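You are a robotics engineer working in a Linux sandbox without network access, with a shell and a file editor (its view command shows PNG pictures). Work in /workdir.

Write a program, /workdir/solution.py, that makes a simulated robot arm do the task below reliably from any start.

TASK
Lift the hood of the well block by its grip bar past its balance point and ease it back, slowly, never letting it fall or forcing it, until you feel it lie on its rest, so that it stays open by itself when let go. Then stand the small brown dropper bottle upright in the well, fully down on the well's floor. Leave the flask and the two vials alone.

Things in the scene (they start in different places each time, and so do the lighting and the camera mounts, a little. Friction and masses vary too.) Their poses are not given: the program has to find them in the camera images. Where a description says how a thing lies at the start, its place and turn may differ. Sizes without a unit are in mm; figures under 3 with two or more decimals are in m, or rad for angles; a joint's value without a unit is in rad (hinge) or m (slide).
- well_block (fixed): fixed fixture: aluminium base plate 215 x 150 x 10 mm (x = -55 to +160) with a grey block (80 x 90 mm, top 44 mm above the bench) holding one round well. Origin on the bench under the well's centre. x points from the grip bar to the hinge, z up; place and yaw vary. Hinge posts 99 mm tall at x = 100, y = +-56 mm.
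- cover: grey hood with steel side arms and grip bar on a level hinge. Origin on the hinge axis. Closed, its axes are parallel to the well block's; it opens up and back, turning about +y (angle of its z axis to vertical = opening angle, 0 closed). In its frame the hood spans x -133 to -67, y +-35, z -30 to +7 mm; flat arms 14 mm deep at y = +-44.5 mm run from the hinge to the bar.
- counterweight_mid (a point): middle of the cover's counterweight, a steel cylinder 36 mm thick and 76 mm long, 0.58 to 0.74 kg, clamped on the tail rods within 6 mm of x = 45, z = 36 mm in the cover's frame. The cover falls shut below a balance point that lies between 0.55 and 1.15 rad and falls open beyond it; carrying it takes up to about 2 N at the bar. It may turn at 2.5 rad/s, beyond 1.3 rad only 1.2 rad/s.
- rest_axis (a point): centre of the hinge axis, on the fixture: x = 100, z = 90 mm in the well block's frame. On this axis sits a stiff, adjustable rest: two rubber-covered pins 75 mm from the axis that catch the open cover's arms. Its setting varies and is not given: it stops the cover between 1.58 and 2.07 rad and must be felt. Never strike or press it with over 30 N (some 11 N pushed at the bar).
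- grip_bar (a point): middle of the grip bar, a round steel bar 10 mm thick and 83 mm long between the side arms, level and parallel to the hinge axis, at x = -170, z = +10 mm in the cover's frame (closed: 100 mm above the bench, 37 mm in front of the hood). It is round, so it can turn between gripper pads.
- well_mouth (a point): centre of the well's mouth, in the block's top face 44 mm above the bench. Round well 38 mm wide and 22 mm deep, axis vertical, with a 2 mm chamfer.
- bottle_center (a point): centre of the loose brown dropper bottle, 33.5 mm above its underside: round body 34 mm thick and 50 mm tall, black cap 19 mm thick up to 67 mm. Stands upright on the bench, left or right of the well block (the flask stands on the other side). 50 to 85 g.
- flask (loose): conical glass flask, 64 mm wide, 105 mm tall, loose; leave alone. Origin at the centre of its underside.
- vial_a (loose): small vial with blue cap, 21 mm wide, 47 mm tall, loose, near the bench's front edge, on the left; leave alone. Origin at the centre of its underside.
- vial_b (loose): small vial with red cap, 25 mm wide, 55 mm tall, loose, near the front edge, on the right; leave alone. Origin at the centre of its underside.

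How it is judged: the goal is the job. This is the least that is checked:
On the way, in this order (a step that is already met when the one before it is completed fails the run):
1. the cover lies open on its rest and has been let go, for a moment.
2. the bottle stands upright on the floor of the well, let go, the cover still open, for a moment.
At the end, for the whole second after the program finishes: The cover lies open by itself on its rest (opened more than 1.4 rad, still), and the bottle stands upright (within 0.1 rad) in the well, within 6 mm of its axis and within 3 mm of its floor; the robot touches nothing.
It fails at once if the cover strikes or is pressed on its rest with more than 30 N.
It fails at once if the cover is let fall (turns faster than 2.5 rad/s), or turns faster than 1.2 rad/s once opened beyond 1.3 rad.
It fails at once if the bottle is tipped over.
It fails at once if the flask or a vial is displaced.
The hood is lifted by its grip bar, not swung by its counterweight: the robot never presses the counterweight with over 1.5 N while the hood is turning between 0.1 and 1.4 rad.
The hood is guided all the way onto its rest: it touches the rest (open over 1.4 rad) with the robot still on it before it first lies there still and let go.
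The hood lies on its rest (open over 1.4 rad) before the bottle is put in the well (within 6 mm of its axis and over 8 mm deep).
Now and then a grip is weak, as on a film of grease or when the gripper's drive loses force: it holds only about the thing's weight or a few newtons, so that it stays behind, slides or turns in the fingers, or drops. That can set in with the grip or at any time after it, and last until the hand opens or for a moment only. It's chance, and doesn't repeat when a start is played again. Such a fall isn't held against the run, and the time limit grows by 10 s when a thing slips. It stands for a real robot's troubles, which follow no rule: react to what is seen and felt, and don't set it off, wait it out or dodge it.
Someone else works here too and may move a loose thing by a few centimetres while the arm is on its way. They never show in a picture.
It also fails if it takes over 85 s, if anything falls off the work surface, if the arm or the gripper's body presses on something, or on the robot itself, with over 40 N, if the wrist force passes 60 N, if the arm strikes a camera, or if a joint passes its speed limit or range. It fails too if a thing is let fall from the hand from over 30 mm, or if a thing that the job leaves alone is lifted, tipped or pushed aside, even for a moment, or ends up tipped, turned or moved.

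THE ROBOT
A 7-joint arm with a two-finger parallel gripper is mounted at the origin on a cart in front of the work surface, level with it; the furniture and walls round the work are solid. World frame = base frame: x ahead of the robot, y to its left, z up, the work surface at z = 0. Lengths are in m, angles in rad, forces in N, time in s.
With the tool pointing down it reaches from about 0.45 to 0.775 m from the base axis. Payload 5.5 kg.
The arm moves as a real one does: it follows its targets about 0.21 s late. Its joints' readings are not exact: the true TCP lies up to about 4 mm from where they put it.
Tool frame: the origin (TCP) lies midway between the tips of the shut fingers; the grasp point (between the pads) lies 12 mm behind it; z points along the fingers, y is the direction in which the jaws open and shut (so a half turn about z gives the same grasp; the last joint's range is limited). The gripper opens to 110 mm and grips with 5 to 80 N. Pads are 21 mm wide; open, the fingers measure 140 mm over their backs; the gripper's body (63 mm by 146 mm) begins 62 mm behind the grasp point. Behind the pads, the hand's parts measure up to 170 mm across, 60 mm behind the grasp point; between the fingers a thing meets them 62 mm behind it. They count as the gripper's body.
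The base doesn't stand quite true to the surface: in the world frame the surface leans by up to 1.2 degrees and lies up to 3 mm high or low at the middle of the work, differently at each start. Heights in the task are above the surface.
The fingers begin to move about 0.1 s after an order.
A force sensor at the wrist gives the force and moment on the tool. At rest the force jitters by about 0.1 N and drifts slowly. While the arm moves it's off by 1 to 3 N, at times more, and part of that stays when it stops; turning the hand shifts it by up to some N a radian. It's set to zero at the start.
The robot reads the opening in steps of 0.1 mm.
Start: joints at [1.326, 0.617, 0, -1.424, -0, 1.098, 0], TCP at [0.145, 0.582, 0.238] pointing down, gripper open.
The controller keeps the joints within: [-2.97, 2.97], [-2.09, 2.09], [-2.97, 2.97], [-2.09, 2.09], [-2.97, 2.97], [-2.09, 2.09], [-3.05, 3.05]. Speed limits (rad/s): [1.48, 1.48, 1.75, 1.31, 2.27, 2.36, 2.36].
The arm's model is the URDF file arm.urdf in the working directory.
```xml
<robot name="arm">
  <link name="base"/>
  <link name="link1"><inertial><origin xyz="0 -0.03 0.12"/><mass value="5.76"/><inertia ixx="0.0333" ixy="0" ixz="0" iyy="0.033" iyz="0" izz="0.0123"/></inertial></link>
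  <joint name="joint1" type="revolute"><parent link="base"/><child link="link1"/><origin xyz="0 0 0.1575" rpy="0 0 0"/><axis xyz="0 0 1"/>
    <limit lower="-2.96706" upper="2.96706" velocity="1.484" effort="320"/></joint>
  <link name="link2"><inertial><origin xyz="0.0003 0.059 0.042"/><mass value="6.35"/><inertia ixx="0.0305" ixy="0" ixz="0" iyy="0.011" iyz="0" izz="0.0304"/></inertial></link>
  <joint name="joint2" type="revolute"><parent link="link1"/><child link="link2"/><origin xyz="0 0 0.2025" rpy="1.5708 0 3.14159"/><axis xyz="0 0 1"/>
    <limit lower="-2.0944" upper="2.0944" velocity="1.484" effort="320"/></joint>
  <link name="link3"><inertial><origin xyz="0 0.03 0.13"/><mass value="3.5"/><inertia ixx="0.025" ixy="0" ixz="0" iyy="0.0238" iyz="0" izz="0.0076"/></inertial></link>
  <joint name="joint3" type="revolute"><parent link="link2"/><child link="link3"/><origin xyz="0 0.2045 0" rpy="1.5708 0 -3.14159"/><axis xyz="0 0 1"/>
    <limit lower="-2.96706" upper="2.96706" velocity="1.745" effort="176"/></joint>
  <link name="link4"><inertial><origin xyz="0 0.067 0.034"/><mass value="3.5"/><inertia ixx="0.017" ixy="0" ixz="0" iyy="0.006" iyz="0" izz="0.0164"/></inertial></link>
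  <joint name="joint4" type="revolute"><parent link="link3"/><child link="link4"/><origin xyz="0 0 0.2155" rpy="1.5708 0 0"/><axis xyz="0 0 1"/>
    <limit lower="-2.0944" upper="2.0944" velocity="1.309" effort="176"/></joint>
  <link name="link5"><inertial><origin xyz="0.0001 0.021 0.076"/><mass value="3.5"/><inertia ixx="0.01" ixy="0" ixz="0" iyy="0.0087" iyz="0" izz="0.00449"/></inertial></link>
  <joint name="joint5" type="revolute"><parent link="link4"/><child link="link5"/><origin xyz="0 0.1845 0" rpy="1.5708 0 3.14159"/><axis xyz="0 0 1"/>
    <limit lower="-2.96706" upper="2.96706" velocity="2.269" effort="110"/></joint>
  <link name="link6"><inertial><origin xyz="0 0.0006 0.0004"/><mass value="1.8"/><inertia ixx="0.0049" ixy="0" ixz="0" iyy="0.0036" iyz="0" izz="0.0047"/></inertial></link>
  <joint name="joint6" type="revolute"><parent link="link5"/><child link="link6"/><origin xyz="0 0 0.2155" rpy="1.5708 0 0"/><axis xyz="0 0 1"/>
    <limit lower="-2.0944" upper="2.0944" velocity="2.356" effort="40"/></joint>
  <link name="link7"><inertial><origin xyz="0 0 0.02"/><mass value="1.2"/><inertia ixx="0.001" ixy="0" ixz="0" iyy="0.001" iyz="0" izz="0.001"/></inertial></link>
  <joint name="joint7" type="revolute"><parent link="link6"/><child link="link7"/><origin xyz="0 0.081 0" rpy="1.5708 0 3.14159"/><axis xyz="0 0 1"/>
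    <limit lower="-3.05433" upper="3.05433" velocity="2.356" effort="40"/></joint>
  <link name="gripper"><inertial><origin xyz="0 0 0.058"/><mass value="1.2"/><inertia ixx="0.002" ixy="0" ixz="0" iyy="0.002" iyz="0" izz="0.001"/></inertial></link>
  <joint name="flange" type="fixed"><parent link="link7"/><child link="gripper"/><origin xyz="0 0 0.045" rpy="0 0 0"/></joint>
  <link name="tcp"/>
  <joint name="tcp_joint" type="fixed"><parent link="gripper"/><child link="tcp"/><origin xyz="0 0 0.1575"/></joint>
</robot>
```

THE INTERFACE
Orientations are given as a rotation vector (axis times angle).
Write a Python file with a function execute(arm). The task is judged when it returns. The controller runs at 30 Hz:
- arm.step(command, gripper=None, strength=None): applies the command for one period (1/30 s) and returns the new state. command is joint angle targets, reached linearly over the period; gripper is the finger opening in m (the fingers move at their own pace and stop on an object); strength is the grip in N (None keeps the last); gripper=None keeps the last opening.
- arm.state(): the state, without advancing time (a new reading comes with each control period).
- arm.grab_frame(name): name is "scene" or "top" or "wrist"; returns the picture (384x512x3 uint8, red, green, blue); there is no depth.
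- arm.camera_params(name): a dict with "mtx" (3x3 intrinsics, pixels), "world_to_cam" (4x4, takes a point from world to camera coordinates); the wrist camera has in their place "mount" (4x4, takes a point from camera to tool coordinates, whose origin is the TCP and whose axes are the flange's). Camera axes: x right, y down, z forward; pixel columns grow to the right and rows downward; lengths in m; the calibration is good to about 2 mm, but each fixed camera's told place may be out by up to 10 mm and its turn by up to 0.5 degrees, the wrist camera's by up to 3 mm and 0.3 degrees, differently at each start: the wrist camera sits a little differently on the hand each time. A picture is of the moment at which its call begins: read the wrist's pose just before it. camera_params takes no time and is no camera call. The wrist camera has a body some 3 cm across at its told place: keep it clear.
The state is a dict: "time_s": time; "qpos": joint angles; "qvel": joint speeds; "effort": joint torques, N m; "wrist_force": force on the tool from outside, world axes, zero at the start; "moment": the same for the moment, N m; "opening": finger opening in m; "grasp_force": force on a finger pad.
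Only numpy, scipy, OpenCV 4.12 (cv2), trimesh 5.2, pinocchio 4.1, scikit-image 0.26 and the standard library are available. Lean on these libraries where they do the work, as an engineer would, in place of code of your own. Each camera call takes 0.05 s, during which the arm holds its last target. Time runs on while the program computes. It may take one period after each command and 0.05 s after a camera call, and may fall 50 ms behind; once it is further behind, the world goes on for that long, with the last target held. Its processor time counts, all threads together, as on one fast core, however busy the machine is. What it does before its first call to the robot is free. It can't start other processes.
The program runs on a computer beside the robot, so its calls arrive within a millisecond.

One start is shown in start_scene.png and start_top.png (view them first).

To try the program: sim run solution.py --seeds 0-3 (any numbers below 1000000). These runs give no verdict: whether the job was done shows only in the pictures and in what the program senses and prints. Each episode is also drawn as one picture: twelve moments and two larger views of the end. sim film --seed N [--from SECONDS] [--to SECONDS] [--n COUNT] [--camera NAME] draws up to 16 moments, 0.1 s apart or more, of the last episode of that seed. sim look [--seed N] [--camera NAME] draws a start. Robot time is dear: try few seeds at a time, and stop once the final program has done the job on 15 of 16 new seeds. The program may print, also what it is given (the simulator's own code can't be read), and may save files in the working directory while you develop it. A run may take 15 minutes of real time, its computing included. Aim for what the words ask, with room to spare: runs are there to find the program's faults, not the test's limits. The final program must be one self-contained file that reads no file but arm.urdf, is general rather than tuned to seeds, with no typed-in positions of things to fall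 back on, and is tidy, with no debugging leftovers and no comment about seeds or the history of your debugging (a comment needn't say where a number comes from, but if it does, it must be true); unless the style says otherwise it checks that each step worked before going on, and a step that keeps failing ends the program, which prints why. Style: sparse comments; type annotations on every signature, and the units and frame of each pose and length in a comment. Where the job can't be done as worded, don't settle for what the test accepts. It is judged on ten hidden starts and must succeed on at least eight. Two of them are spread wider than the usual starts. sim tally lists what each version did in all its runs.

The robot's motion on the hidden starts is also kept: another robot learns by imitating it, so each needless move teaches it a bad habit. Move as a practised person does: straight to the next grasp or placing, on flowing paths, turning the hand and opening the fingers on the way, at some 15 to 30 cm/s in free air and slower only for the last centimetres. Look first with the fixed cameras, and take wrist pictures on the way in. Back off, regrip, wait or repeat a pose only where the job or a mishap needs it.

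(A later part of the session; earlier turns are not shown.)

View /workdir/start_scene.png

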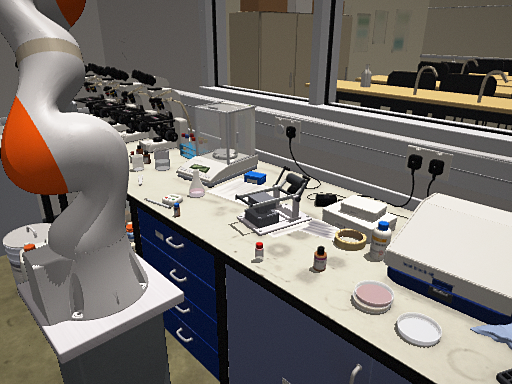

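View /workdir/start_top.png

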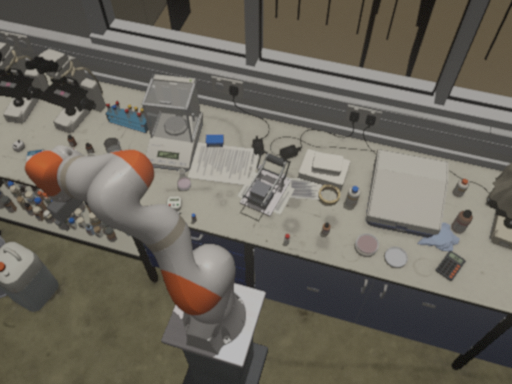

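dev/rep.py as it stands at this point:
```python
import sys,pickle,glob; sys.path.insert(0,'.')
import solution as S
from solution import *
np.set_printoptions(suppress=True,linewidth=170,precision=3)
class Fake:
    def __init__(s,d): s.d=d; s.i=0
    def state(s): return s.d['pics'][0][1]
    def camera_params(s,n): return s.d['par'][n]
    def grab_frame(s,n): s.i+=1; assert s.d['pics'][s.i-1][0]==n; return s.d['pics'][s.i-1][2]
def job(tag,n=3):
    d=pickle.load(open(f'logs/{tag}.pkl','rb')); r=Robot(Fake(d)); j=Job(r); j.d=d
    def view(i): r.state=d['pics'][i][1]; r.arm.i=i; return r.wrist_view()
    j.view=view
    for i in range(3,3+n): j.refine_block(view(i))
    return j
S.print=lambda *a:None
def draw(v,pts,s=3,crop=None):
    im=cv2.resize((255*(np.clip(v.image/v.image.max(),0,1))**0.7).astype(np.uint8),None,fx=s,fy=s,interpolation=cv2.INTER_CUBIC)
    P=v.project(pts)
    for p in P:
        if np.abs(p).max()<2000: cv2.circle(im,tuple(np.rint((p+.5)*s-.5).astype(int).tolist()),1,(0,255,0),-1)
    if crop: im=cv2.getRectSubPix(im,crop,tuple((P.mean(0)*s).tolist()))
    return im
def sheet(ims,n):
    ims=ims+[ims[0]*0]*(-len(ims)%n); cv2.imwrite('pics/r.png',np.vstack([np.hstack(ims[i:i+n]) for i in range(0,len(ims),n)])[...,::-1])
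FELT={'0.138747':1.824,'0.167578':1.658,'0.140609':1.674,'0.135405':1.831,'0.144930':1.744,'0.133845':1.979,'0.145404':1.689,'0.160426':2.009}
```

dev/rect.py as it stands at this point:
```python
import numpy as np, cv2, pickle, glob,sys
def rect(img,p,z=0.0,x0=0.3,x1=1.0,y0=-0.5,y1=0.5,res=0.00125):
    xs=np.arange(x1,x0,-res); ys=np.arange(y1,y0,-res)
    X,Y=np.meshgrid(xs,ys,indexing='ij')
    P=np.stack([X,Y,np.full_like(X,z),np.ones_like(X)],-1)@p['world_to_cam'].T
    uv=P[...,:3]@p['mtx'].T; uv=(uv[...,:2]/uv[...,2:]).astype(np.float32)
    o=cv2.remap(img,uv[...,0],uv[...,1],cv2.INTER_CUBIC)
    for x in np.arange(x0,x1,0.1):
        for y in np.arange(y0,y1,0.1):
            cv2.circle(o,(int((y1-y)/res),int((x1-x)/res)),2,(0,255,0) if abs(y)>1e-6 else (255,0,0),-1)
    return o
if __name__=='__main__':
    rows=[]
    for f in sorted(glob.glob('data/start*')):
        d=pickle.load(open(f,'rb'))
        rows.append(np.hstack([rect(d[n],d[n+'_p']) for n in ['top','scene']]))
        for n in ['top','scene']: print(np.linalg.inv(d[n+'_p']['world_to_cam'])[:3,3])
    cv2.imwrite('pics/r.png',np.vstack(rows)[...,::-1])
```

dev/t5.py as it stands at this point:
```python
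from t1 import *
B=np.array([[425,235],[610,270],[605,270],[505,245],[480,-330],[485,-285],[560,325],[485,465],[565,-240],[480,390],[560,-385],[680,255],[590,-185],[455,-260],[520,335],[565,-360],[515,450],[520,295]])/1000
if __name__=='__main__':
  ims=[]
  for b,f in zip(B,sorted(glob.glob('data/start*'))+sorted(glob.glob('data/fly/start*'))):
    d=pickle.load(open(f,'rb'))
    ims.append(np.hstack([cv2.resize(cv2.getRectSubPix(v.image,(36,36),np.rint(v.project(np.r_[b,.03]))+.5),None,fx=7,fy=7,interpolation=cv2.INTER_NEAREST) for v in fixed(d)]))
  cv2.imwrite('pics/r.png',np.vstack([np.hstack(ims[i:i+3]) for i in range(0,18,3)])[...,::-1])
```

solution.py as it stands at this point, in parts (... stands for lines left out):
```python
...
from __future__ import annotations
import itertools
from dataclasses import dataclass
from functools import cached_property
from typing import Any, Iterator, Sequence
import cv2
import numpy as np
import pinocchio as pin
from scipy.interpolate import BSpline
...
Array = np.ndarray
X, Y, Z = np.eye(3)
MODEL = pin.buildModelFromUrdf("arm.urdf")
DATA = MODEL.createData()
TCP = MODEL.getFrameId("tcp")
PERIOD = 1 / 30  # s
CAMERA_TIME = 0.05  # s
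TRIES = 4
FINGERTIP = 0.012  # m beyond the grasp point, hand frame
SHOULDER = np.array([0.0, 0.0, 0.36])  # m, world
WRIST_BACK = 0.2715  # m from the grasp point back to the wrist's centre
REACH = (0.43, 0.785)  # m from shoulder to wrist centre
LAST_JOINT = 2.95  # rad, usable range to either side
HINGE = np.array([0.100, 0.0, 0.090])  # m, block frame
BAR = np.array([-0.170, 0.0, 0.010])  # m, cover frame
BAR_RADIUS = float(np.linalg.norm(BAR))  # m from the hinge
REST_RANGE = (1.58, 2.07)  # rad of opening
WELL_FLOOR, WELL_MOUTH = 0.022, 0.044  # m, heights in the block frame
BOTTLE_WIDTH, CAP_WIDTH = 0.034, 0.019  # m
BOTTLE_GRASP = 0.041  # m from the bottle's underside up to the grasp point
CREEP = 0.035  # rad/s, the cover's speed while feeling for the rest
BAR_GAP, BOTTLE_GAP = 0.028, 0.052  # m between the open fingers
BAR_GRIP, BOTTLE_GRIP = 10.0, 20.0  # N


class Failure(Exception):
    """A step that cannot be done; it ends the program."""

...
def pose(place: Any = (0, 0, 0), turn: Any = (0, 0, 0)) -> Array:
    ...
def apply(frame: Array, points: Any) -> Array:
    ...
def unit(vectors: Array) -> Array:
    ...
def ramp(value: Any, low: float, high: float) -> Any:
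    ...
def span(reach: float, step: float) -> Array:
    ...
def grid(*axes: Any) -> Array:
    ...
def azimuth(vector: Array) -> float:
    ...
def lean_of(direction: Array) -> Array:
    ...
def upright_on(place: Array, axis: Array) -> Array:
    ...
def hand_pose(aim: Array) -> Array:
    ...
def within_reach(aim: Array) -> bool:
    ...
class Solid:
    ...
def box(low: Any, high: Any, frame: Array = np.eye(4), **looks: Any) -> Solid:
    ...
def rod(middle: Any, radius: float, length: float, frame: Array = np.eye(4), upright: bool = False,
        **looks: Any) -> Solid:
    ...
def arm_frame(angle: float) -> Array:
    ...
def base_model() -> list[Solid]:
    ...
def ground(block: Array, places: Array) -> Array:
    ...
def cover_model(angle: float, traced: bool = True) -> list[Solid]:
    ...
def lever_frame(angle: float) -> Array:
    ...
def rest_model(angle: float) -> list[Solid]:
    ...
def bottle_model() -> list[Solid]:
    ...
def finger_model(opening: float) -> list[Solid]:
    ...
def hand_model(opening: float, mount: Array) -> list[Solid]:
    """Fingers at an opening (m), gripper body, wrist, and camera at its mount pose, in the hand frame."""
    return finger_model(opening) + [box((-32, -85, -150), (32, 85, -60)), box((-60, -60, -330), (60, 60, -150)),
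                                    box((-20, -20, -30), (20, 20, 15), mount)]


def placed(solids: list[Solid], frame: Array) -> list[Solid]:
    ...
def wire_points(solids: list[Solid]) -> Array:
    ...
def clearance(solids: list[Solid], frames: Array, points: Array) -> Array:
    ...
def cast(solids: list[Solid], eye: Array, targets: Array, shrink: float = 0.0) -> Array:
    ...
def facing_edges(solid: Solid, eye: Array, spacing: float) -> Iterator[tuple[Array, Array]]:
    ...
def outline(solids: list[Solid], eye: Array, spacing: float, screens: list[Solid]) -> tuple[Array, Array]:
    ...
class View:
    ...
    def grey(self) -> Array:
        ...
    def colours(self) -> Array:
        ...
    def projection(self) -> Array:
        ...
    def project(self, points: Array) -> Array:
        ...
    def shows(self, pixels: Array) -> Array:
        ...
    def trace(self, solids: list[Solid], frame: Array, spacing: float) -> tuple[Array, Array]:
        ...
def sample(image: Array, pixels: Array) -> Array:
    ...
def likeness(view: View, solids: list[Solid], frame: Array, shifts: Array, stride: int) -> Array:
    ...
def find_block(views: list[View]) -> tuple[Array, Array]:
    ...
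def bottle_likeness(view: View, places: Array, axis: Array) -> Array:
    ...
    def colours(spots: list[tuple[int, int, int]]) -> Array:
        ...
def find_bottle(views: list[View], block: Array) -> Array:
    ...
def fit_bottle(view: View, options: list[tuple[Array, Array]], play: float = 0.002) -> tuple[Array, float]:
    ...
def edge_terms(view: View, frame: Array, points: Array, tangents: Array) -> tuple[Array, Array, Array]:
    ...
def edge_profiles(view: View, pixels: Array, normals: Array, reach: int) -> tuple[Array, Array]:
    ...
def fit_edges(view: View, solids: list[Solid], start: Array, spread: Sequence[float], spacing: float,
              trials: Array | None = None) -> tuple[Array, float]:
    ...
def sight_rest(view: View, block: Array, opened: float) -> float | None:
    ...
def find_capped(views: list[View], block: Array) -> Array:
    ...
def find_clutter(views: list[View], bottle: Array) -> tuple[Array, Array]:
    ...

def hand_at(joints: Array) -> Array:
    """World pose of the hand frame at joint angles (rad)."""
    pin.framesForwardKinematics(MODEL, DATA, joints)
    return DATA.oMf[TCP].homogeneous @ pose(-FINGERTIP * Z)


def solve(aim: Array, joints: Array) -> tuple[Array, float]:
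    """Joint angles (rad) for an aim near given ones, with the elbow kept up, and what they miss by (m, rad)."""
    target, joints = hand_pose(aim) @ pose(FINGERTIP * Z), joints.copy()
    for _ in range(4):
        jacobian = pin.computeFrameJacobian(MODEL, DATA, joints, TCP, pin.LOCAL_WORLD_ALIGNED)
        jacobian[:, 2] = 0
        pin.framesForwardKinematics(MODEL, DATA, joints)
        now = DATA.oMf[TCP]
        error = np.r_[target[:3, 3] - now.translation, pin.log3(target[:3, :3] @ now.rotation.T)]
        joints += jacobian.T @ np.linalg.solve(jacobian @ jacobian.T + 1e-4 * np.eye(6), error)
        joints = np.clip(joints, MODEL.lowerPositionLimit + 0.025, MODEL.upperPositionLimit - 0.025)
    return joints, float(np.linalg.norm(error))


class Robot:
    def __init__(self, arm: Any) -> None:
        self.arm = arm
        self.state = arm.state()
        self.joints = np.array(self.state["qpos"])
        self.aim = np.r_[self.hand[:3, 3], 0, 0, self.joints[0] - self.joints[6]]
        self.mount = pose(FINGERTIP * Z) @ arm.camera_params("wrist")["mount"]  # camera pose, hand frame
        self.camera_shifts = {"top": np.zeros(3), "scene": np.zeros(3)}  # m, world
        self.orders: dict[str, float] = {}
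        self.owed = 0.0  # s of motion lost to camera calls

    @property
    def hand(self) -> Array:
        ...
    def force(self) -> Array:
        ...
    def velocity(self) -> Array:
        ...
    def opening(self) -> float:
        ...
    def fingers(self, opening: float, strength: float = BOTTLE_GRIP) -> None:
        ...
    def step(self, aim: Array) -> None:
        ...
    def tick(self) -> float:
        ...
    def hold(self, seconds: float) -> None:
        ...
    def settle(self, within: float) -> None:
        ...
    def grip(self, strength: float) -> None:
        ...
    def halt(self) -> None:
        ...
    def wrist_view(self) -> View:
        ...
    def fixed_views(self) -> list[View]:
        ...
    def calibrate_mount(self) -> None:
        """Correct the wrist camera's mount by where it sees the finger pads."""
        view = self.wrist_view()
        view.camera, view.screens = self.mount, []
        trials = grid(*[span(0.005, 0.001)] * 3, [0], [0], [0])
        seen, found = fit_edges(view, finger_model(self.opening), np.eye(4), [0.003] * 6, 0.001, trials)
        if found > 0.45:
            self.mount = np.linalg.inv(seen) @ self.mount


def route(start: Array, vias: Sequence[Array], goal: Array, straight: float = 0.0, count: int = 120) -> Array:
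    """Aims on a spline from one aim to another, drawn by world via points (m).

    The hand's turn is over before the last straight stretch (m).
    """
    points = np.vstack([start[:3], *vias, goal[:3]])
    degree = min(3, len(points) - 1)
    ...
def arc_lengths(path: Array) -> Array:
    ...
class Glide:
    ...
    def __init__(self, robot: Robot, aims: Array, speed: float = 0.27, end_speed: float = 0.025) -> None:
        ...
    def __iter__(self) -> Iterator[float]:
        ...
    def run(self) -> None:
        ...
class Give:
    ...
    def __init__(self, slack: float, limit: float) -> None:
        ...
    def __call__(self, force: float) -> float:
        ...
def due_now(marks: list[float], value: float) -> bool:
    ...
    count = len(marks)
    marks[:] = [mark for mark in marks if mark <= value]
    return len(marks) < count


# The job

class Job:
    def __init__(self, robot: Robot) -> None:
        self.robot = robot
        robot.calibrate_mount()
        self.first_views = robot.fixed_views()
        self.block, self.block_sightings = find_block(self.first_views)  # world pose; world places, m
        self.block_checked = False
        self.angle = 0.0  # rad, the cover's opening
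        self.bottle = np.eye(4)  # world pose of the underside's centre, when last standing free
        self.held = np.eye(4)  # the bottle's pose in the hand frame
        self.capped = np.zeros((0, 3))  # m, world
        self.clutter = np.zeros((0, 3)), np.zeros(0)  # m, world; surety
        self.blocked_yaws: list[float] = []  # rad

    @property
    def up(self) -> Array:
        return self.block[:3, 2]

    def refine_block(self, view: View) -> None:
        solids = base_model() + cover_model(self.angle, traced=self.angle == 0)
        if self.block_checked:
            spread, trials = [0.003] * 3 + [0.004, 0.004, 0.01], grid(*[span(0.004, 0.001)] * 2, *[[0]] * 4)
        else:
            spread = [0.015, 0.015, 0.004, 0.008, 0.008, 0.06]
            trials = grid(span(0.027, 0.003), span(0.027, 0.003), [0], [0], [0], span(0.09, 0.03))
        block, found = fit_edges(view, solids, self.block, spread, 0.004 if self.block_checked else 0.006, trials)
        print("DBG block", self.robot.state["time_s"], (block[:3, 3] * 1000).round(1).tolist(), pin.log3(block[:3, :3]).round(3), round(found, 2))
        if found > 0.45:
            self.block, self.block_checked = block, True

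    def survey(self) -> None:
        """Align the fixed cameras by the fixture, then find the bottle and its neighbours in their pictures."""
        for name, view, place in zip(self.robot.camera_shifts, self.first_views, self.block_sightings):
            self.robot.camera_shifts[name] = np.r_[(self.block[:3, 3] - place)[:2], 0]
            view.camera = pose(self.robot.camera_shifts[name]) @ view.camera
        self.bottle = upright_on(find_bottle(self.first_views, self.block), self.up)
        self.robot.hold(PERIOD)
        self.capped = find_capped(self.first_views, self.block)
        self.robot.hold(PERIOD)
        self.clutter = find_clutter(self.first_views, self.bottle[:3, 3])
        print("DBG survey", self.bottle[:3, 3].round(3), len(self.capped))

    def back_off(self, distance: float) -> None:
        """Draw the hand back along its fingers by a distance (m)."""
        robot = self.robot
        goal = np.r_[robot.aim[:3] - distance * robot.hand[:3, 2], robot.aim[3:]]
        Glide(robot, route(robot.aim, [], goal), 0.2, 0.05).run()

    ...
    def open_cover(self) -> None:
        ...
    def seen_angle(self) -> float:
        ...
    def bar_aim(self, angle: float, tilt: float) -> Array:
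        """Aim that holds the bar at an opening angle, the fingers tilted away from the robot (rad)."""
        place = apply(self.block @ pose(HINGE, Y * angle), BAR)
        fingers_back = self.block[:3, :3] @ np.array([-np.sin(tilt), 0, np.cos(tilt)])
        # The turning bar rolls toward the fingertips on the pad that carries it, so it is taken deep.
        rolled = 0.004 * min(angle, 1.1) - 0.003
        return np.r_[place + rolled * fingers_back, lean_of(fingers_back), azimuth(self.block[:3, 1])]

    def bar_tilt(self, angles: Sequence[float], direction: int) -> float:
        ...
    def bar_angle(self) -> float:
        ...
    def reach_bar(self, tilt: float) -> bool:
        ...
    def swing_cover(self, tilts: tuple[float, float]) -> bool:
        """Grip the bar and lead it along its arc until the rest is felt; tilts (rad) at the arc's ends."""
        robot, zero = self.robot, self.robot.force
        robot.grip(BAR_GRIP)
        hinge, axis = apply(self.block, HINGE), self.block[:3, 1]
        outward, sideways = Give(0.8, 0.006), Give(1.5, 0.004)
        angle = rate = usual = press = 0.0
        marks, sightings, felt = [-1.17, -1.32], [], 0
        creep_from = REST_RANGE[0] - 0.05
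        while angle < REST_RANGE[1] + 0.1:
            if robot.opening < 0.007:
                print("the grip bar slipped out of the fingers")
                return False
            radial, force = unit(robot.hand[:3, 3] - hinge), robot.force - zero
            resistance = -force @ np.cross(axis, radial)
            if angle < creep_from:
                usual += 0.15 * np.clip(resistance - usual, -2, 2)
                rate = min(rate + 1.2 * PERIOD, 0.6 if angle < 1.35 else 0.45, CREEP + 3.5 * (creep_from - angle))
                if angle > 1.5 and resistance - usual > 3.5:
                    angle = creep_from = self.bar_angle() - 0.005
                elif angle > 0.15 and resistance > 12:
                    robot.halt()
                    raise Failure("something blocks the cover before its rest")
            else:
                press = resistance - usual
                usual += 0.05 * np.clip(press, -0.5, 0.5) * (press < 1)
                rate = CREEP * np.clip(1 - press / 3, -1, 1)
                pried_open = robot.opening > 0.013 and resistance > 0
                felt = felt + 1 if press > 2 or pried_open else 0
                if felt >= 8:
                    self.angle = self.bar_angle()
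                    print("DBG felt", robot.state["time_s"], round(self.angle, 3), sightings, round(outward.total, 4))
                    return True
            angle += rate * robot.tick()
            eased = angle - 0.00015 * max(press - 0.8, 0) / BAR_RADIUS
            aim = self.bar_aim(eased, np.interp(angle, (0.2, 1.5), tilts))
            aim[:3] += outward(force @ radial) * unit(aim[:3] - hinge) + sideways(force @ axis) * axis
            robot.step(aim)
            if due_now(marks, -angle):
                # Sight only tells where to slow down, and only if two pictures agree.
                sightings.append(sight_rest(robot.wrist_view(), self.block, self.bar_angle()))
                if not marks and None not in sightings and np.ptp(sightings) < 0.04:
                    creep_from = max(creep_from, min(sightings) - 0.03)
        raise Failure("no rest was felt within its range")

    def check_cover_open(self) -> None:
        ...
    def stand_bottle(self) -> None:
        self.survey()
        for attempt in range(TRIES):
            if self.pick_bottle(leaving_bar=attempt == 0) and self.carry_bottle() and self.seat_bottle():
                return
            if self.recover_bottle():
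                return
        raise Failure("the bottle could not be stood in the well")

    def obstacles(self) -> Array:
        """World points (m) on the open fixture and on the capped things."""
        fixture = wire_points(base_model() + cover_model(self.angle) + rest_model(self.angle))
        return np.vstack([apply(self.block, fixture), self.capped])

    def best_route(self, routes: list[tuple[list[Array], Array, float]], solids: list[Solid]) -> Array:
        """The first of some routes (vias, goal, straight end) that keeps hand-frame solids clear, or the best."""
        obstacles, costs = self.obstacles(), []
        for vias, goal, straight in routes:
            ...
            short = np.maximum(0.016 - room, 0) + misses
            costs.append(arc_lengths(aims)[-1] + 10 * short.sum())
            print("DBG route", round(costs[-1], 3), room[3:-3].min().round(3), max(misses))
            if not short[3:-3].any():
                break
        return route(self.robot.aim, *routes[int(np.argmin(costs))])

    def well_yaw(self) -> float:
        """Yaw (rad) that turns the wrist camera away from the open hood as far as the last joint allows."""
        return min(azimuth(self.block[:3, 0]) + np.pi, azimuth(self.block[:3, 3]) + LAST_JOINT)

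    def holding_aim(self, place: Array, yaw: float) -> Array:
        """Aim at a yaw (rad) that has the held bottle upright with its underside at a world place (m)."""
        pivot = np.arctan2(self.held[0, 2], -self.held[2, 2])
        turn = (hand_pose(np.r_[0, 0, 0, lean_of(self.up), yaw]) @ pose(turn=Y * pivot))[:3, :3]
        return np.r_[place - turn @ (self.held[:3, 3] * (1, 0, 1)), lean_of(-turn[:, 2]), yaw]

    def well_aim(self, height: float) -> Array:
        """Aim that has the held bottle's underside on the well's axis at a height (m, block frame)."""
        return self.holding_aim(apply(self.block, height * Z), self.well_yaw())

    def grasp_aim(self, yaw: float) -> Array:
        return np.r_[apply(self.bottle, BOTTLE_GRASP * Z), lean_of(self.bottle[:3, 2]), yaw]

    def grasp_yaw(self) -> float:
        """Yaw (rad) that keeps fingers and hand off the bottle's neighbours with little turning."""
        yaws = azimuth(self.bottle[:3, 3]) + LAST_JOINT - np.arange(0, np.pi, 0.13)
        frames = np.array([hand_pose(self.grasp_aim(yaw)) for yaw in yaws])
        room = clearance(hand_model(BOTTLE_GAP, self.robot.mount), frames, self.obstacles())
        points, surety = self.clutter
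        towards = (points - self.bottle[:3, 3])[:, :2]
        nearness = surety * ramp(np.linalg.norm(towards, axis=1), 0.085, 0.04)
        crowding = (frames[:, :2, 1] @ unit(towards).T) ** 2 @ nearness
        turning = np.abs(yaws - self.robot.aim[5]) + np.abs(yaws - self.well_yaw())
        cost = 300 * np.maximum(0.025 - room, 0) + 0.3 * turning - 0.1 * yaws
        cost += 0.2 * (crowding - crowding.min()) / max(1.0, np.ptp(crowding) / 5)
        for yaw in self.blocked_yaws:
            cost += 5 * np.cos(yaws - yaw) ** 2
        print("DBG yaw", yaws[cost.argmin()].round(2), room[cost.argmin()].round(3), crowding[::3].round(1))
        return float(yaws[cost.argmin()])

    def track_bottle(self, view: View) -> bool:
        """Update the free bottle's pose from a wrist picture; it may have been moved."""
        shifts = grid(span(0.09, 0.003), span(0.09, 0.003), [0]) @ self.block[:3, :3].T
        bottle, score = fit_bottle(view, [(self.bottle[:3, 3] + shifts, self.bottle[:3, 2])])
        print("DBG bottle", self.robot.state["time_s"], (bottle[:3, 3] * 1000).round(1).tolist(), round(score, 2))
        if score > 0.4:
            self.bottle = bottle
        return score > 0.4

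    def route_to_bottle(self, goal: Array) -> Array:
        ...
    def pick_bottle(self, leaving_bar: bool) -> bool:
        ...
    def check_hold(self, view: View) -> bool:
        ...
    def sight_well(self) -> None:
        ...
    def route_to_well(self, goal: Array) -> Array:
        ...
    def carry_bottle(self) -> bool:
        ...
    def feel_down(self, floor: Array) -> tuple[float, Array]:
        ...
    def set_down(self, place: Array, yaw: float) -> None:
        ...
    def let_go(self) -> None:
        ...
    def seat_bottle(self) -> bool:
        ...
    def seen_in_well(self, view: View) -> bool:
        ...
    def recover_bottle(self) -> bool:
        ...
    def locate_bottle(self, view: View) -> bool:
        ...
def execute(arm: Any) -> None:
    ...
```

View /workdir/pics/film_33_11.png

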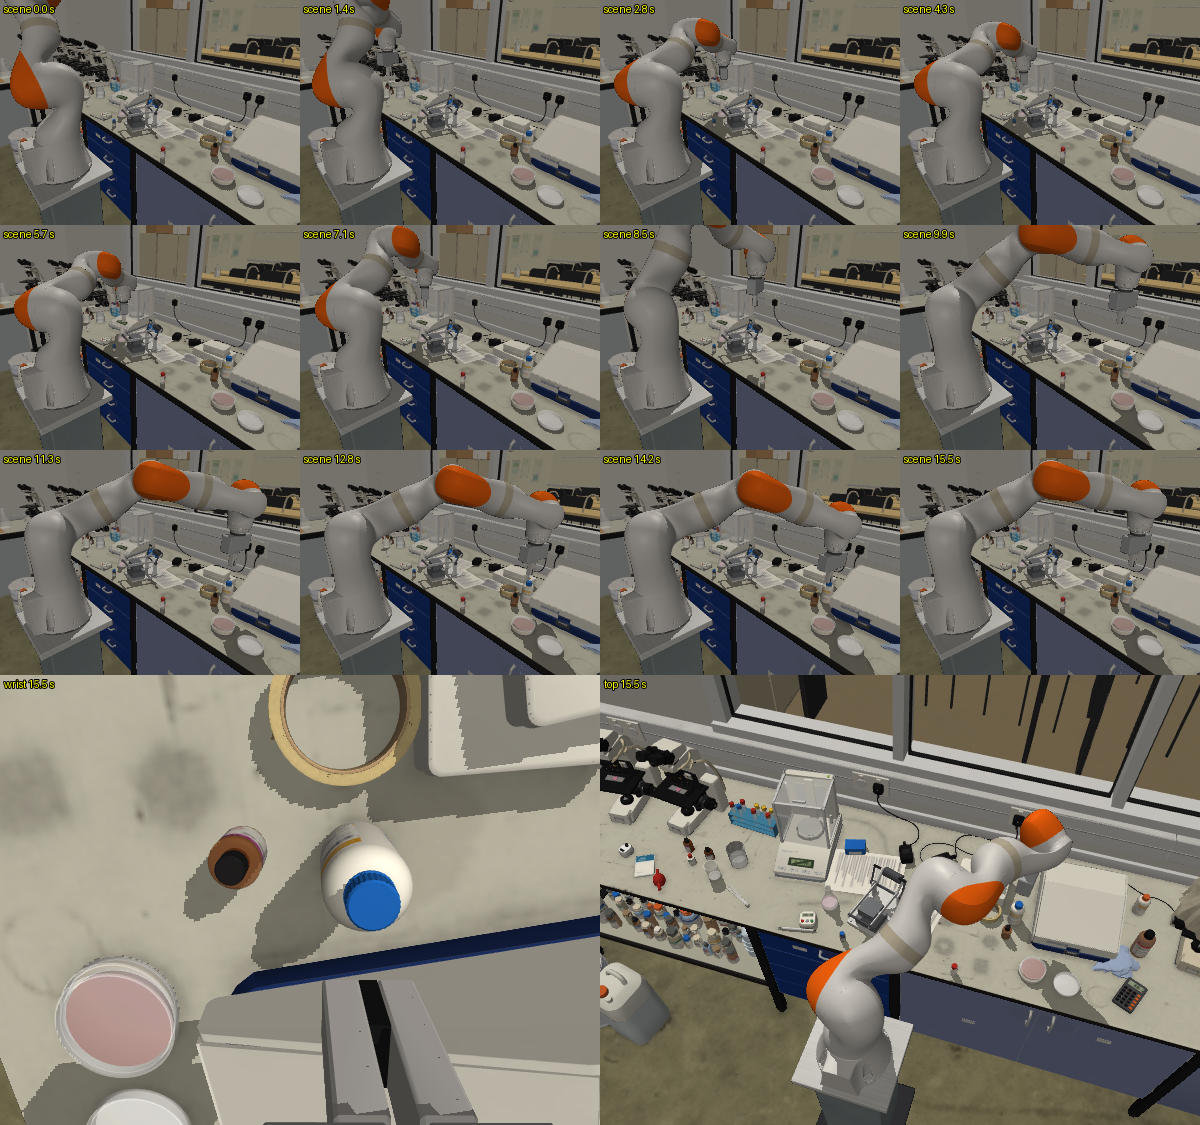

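```bash
cd /workdir; python - <<'E'
s=open('solution.py').read()
def R(a,b):
    global s
    assert s.count(a)==1,a; s=s.replace(a,b)
def B(a,b,new):
    global s
    i=s.index(a); j=s.index(b,i); s=s[:i]+new+s[j:]
B("def solve(","class Robot:",'''def solve(aim: Array, joints: Array) -> tuple[Array, float]:
    """Joint angles (rad) for an aim near given ones, and what they miss it by (m, rad).

    The elbow stays up, and swings aside only when the last joint has run out of range.
    """
    target = hand_pose(aim) @ pose(FINGERTIP * Z)
    for _ in range(4):
        jacobian = pin.computeFrameJacobian(MODEL, DATA, joints, TCP, pin.LOCAL_WORLD_ALIGNED)
        pin.framesForwardKinematics(MODEL, DATA, joints)
        now = DATA.oMf[TCP]
        error = np.r_[target[:3, 3] - now.translation, pin.log3(target[:3, :3] @ now.rotation.T)]
        for fixed in (2, 6):
            step, free = np.zeros(7), jacobian * (np.arange(7) != fixed)
            step[fixed] = (0 if fixed == 2 else np.sign(joints[6]) * LAST_JOINT) - joints[fixed]
            step += free.T @ np.linalg.solve(free @ free.T + 1e-5 * np.eye(6), error - jacobian @ step)
            if abs(joints[6] + step[6]) <= LAST_JOINT:
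                break
        joints = np.clip(joints + step, MODEL.lowerPositionLimit + 0.025, MODEL.upperPositionLimit - 0.025)
    return joints, float(np.linalg.norm(error))


''')
R("BAR_GAP, BOTTLE_GAP = 0.028, 0.052","BAR_GAP, BOTTLE_GAP = 0.028, 0.050")
R('''[box((-32, -85, -150), (32, 85, -60)), box((-60, -60, -330), (60, 60, -150)),
                                    box((-20, -20, -30), (20, 20, 15), mount)]''','''[box((-32, -74, -150), (32, 74, -60)), box((-55, -55, -330), (55, 55, -150)),
                                    box((-18, -18, -30), (18, 18, 15), mount)]''')
B("class Job:","    @property\n    def up",'''class Job:
    def __init__(self, robot: Robot) -> None:
        """Take stock with the fixed cameras, which are aligned with each other by the fixture."""
        self.robot = robot
        robot.calibrate_mount()
        self.block, sightings = find_block(robot.fixed_views_told())  # world pose
        self.block_checked = False
        self.angle = 0.0  # rad, the cover's opening
        self.held = np.eye(4)  # the bottle's pose in the hand frame
        self.blocked_yaws: list[float] = []  # rad
        self.bottle = upright_on(find_bottle(views, self.block), Z)  # world pose of its underside, when last free
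        self.capped = find_capped(views, self.block)  # m, world
        self.clutter, self.surety = find_clutter(views, self.bottle[:3, 3])  # m, world; 0 to 1
        # The hand turns one way throughout: +1 has the wrist camera left of the bar, -1 right of it.
        self.side = min((1, -1), key=self.side_cost)
        print("DBG survey", self.bottle[:3, 3].round(3), len(self.capped), self.side)

''')
R('''        self.block, sightings = find_block(robot.fixed_views_told())  # world pose
''','''        views = robot.fixed_views()
        self.block, sightings = find_block(views)  # world pose
        for name, view, place in zip(robot.camera_shifts, views, sightings):
            robot.camera_shifts[name] = self.block[:3, 3] - place
            view.camera = pose(robot.camera_shifts[name]) @ view.camera
''')
B("        if found > 0.45:\n            self.block, self.block_checked","    def back_off",'''        if found > 0.45:
            if self.angle == 0:
                self.shift_survey((block[:3, 3] - self.block[:3, 3]) * (1, 1, 0))
            self.block, self.block_checked = block, True

    def shift_survey(self, shift: Array) -> None:
        """Move all that the fixed cameras told by a world shift (m)."""
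        for places in (self.bottle[:3, 3], self.capped, self.clutter, *self.robot.camera_shifts.values()):
            places += shift

''')
R("lean_of(fingers_back), azimuth(self.block[:3, 1])]","lean_of(fingers_back), self.facing + self.side * np.pi / 2]")
R('''    def refine_block''','''    @property
    def facing(self) -> float:
        """The block's yaw (rad)."""
        return azimuth(self.block[:3, 0])

    def refine_block''')
R("        self.survey()\n","        self.bottle = upright_on(ground(self.block, self.bottle[None, :3, 3])[0], self.up)\n")
R('''    def obstacles(self) -> Array:
        """World points (m) on the open fixture and on the capped things."""
        fixture = wire_points(base_model() + cover_model(self.angle) + rest_model(self.angle))''','''    def obstacles(self) -> Array:
        """World points (m) on the capped things and on the fixture once open."""
        angle = self.angle or REST_RANGE[0]
        fixture = wire_points(base_model() + cover_model(angle) + rest_model(angle))''')
B("    def well_yaw","    def holding_aim",'''    def well_yaw(self, side: int) -> float:
        """Yaw (rad) with the wrist camera toward the robot and the hand's flat side nearly facing the hood."""
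        square = self.facing + side * np.pi
        short = side * (square - azimuth(self.block[:3, 3])) - LAST_JOINT + 0.02
        return square - side * float(np.clip(short, 0, 0.4 + 1.5 * max(self.angle - REST_RANGE[0], 0)))

''')
R("self.holding_aim(apply(self.block, height * Z), self.well_yaw())","self.holding_aim(apply(self.block, height * Z), self.well_yaw(self.side))")
B("    def grasp_yaw","    def track_bottle",'''    def grasp_costs(self, side: int, from_yaw: float) -> tuple[Array, Array]:
        """Yaws (rad) for gripping the bottle, with costs for nearing its neighbours and for turning."""
        turns = LAST_JOINT - 0.02 + np.arange(0.24, -2.7, -0.12)
        yaws = azimuth(self.bottle[:3, 3]) + side * turns
        frames = np.array([hand_pose(self.grasp_aim(yaw)) for yaw in yaws])
        room = clearance(hand_model(BOTTLE_GAP, self.robot.mount), frames, self.obstacles())
        towards = (self.clutter - self.bottle[:3, 3])[:, :2]
        nearness = self.surety * ramp(np.linalg.norm(towards, axis=1), 0.085, 0.04)
        crowding = (frames[:, :2, 1] @ unit(towards).T) ** 2 @ nearness
        cameras = (frames @ self.robot.mount)[:, None, :2, 3]
        under_camera = ramp(np.linalg.norm(cameras - self.clutter[:, :2], axis=2), 0.045, 0.02) @ self.surety
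        turning = np.abs(yaws - from_yaw) + np.abs(yaws - self.well_yaw(side))
        costs = (200 * np.maximum(0.03 - room, 0) + 0.2 * (crowding - crowding.min()) / max(1.0, np.ptp(crowding) / 5)
                 + np.minimum(0.015 * under_camera, 0.5) + 0.3 * turning - 0.1 * turns + 2 * np.maximum(turns - LAST_JOINT, 0))
        for yaw in self.blocked_yaws:
            costs += 5 * np.cos(yaws - yaw) ** 2
        print("DBG yaw", side, yaws[costs.argmin()].round(2), costs.min().round(2), room[costs.argmin()].round(3), under_camera[costs.argmin()].round(), crowding[costs.argmin()].round(1), crowding.min().round(1))
        return yaws, costs

    def side_cost(self, side: int) -> float:
        bar_yaw = self.facing + side * np.pi / 2
        swing = max(abs(self.well_yaw(side) - azimuth(self.block[:3, 3])) - LAST_JOINT, 0)
        return float(self.grasp_costs(side, bar_yaw)[1].min() + 0.25 * abs(bar_yaw - self.robot.aim[5]) + 2 * swing)

    def grasp_yaw(self) -> float:
        yaws, costs = self.grasp_costs(self.side, self.robot.aim[5])
        return float(yaws[costs.argmin()])

''')
R("np.ptp(sightings) < 0.04","np.ptp(sightings) < 0.05")
R("min(sightings) - 0.03)","min(sightings) - 0.045)")
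R("# Sight only tells","# Sight only tells")
open('solution.py','w').write(s)
E
cp logs/old11.pkl logs/0.145404.pkl; cat > dev/t8.py <<'E'
from rep import *
import time
from rect import rect
S.print=print; ims=[]
for f in sorted(glob.glob('data/start*'))+sorted(glob.glob('data/fly/start*')):
    d=pickle.load(open(f,'rb')); D=dict(pics=[(n,d['state'],d[n]) for n in('wrist','top','scene')],par={n:d[n+'_p'] for n in('wrist','top','scene')})
    t=time.process_time(); j=Job(Robot(Fake(D))); print('   ',j.block[:3,3],round(j.facing,2),time.process_time()-t)
    S.print=lambda *a:0; j.robot.aim[5]=j.facing+j.side*np.pi/2; yaw=j.grasp_yaw(); S.print=print
    im=rect(d['top'],{'mtx':d['top_p']['mtx'],'world_to_cam':d['top_p']['world_to_cam']@pose(-j.robot.camera_shifts['top'])},y0=-.6,y1=.6,res=.002)
    px=lambda p:(int((.6-p[1])/.002),int((1-p[0])/.002))
    H=hand_pose(j.grasp_aim(yaw)); cv2.polylines(im,[np.array([px(apply(H,(a,b,0))) for a,b in((.032,.074),(.032,-.074),(-.032,-.074),(-.032,.074))])],True,(0,255,0)); cv2.circle(im,px((H@j.robot.mount)[:3,3]),8,(255,255,0))
    for p in j.capped: cv2.circle(im,px(p),1,(255,0,255),-1)
    ims.append(im[60:])
sheet(ims,3)
q=np.array([0,.6,0,-1.5,0,1,2.9])
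for e in np.arange(0,.7,.1): q,m=solve(np.array([.53,0,.06,0,0,-2.95-e]),q); print(q,m)
E
OMP_NUM_THREADS=1 python dev/t8.py
```

View /workdir/pics/r.png

```text
DBG yaw 1 1.41 0.88 0.04 37.0 4.7 4.2
DBG yaw -1 -1.81 0.15 0.042 1.0 4.3 4.3
DBG survey [0.416 0.238 0.   ] 433 1
    [ 0.543 -0.047  0.   ] -0.25 0.491198774
DBG yaw 1 1.91 0.46 0.052 5.0 1.1 0.4
DBG yaw -1 -1.67 0.21 0.053 0.0 0.4 0.4
DBG survey [0.612 0.273 0.   ] 512 1
    [0.549 0.012 0.   ] 0.05 0.399675977
DBG yaw 1 1.8 0.58 0.064 3.0 2.8 0.6
DBG yaw -1 -1.9 0.13 0.07 0.0 0.7 0.6
DBG survey [0.605 0.28  0.   ] 370 1
    [0.51 0.01 0.  ] -0.3 0.4103812570000003
DBG yaw 1 2.31 0.31 0.044 2.0 0.0 0.0
DBG yaw -1 -1.87 0.64 0.032 10.0 1.9 0.0
DBG survey [0.507 0.252 0.   ] 377 1
    [0.56  0.119 0.   ] -0.3 0.3713634960000003
DBG yaw 1 2.34 0.49 0.136 0.0 1.9 0.2
DBG yaw -1 -2.92 0.22 0.117 0.0 0.6 0.2
DBG survey [ 0.486 -0.322  0.   ] 308 1
    [0.512 0.    0.   ] -0.1 0.39639822700000016
DBG yaw 1 1.45 0.29 0.048 1.0 0.0 0.0
DBG yaw -1 -2.85 0.12 0.048 0.0 0.0 0.0
DBG survey [ 0.486 -0.28   0.   ] 328 1
    [0.569 0.132 0.   ] -0.15 0.3817466310000004
DBG yaw 1 3.33 0.48 0.063 0.0 0.6 0.2
DBG yaw -1 -2.41 0.11 0.07 0.0 0.4 0.2
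DBG survey [0.556 0.322 0.   ] 265 1
    [0.558 0.144 0.   ] -0.15 0.38081663499999996
DBG yaw 1 1.3 0.53 0.18 1.0 0.9 0.5
DBG yaw -1 -2.16 0.06 0.146 0.0 0.4 0.4
DBG survey [0.458 0.441 0.   ] 413 1
    [ 0.504 -0.027  0.   ] -0.25 0.4176632680000001
DBG yaw 1 2.53 0.28 0.101 0.0 1.9 1.1
DBG yaw -1 -3.21 0.24 0.101 0.0 1.3 1.1
DBG survey [ 0.563 -0.238  0.   ] 386 1
    [0.559 0.047 0.   ] -0.25 0.3939114859999995
DBG yaw 1 1.58 0.56 0.143 6.0 3.7 1.9
DBG yaw -1 -1.88 0.09 0.146 0.0 1.9 1.9
DBG survey [0.486 0.399 0.   ] 423 1
    [0.575 0.019 0.   ] -0.2 0.40766166800000025
DBG yaw 1 2.45 4.82 0.013 0.0 45.5 28.6
DBG yaw -1 -3.53 4.74 0.013 0.0 44.8 28.6
DBG survey [ 0.563 -0.385  0.   ] 431 1
    [0.468 0.097 0.   ] -0.3 0.3953565019999994
DBG yaw 1 1.49 0.42 0.032 2.0 0.2 0.0
DBG yaw -1 -1.13 1.42 0.026 0.0 0.1 0.0
DBG survey [0.682 0.259 0.   ] 250 1
    [0.555 0.134 0.   ] -0.2 0.4003490850000002
DBG yaw 1 2.63 0.11 0.117 0.0 1.9 1.8
DBG yaw -1 -2.87 0.29 0.115 0.0 2.2 1.8
DBG survey [ 0.598 -0.182  0.   ] 465 1
    [0.564 0.045 0.   ] 0.2 0.47479610500000025
DBG yaw 1 2.39 0.19 0.181 1.0 0.0 0.0
DBG yaw -1 -2.99 0.11 0.152 0.0 0.0 0.0
DBG survey [ 0.451 -0.273  0.   ] 364 1
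    [0.51  0.047 0.   ] -0.3 0.48578449499999987
DBG yaw 1 3.28 0.4 0.146 0.0 1.2 0.9
DBG yaw -1 -2.34 0.25 0.15 0.0 2.0 0.9
DBG survey [0.528 0.35  0.   ] 456 1
    [0.573 0.034 0.   ] -0.1 0.40036820700000053
DBG yaw 1 2.38 0.55 0.033 0.0 16.4 13.9
DBG yaw -1 -3.48 0.77 0.029 0.0 14.4 13.9
DBG survey [ 0.577 -0.357  0.   ] 367 1
    [ 0.49 -0.01  0.  ] -0.1 0.4139906309999999
DBG yaw 1 1.61 0.5 0.113 1.0 6.8 3.1
DBG yaw -1 -1.97 0.1 0.124 0.0 3.4 3.1
DBG survey [0.521 0.455 0.   ] 395 1
    [0.518 0.039 0.   ] -0.35 0.39881033099999996
DBG yaw 1 2.11 1.35 0.027 0.0 15.1 8.2
DBG yaw -1 -0.03 3.76 0.018 10.0 8.7 8.2
DBG survey [0.528 0.287 0.   ] 356 1
    [0.513 0.162 0.   ] 0.2 0.3865393089999998
[ 0.     0.786 -0.    -1.734 -0.     0.621  2.95 ] 3.3663121713095084e-06
[ 0.078  0.789 -0.105 -1.734  0.128  0.625  2.95 ] 6.461575898236982e-10
[ 0.158  0.798 -0.213 -1.734  0.257  0.636  2.95 ] 9.285249670792057e-10
[ 0.239  0.814 -0.323 -1.734  0.388  0.657  2.95 ] 1.491720448545776e-09
[ 0.322  0.839 -0.439 -1.734  0.521  0.687  2.95 ] 2.518852250753099e-09
[ 0.408  0.874 -0.563 -1.734  0.66   0.731  2.95 ] 4.527293607597261e-09
[ 0.5    0.927 -0.699 -1.734  0.807  0.793  2.95 ] 9.24871061472755e-09
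```

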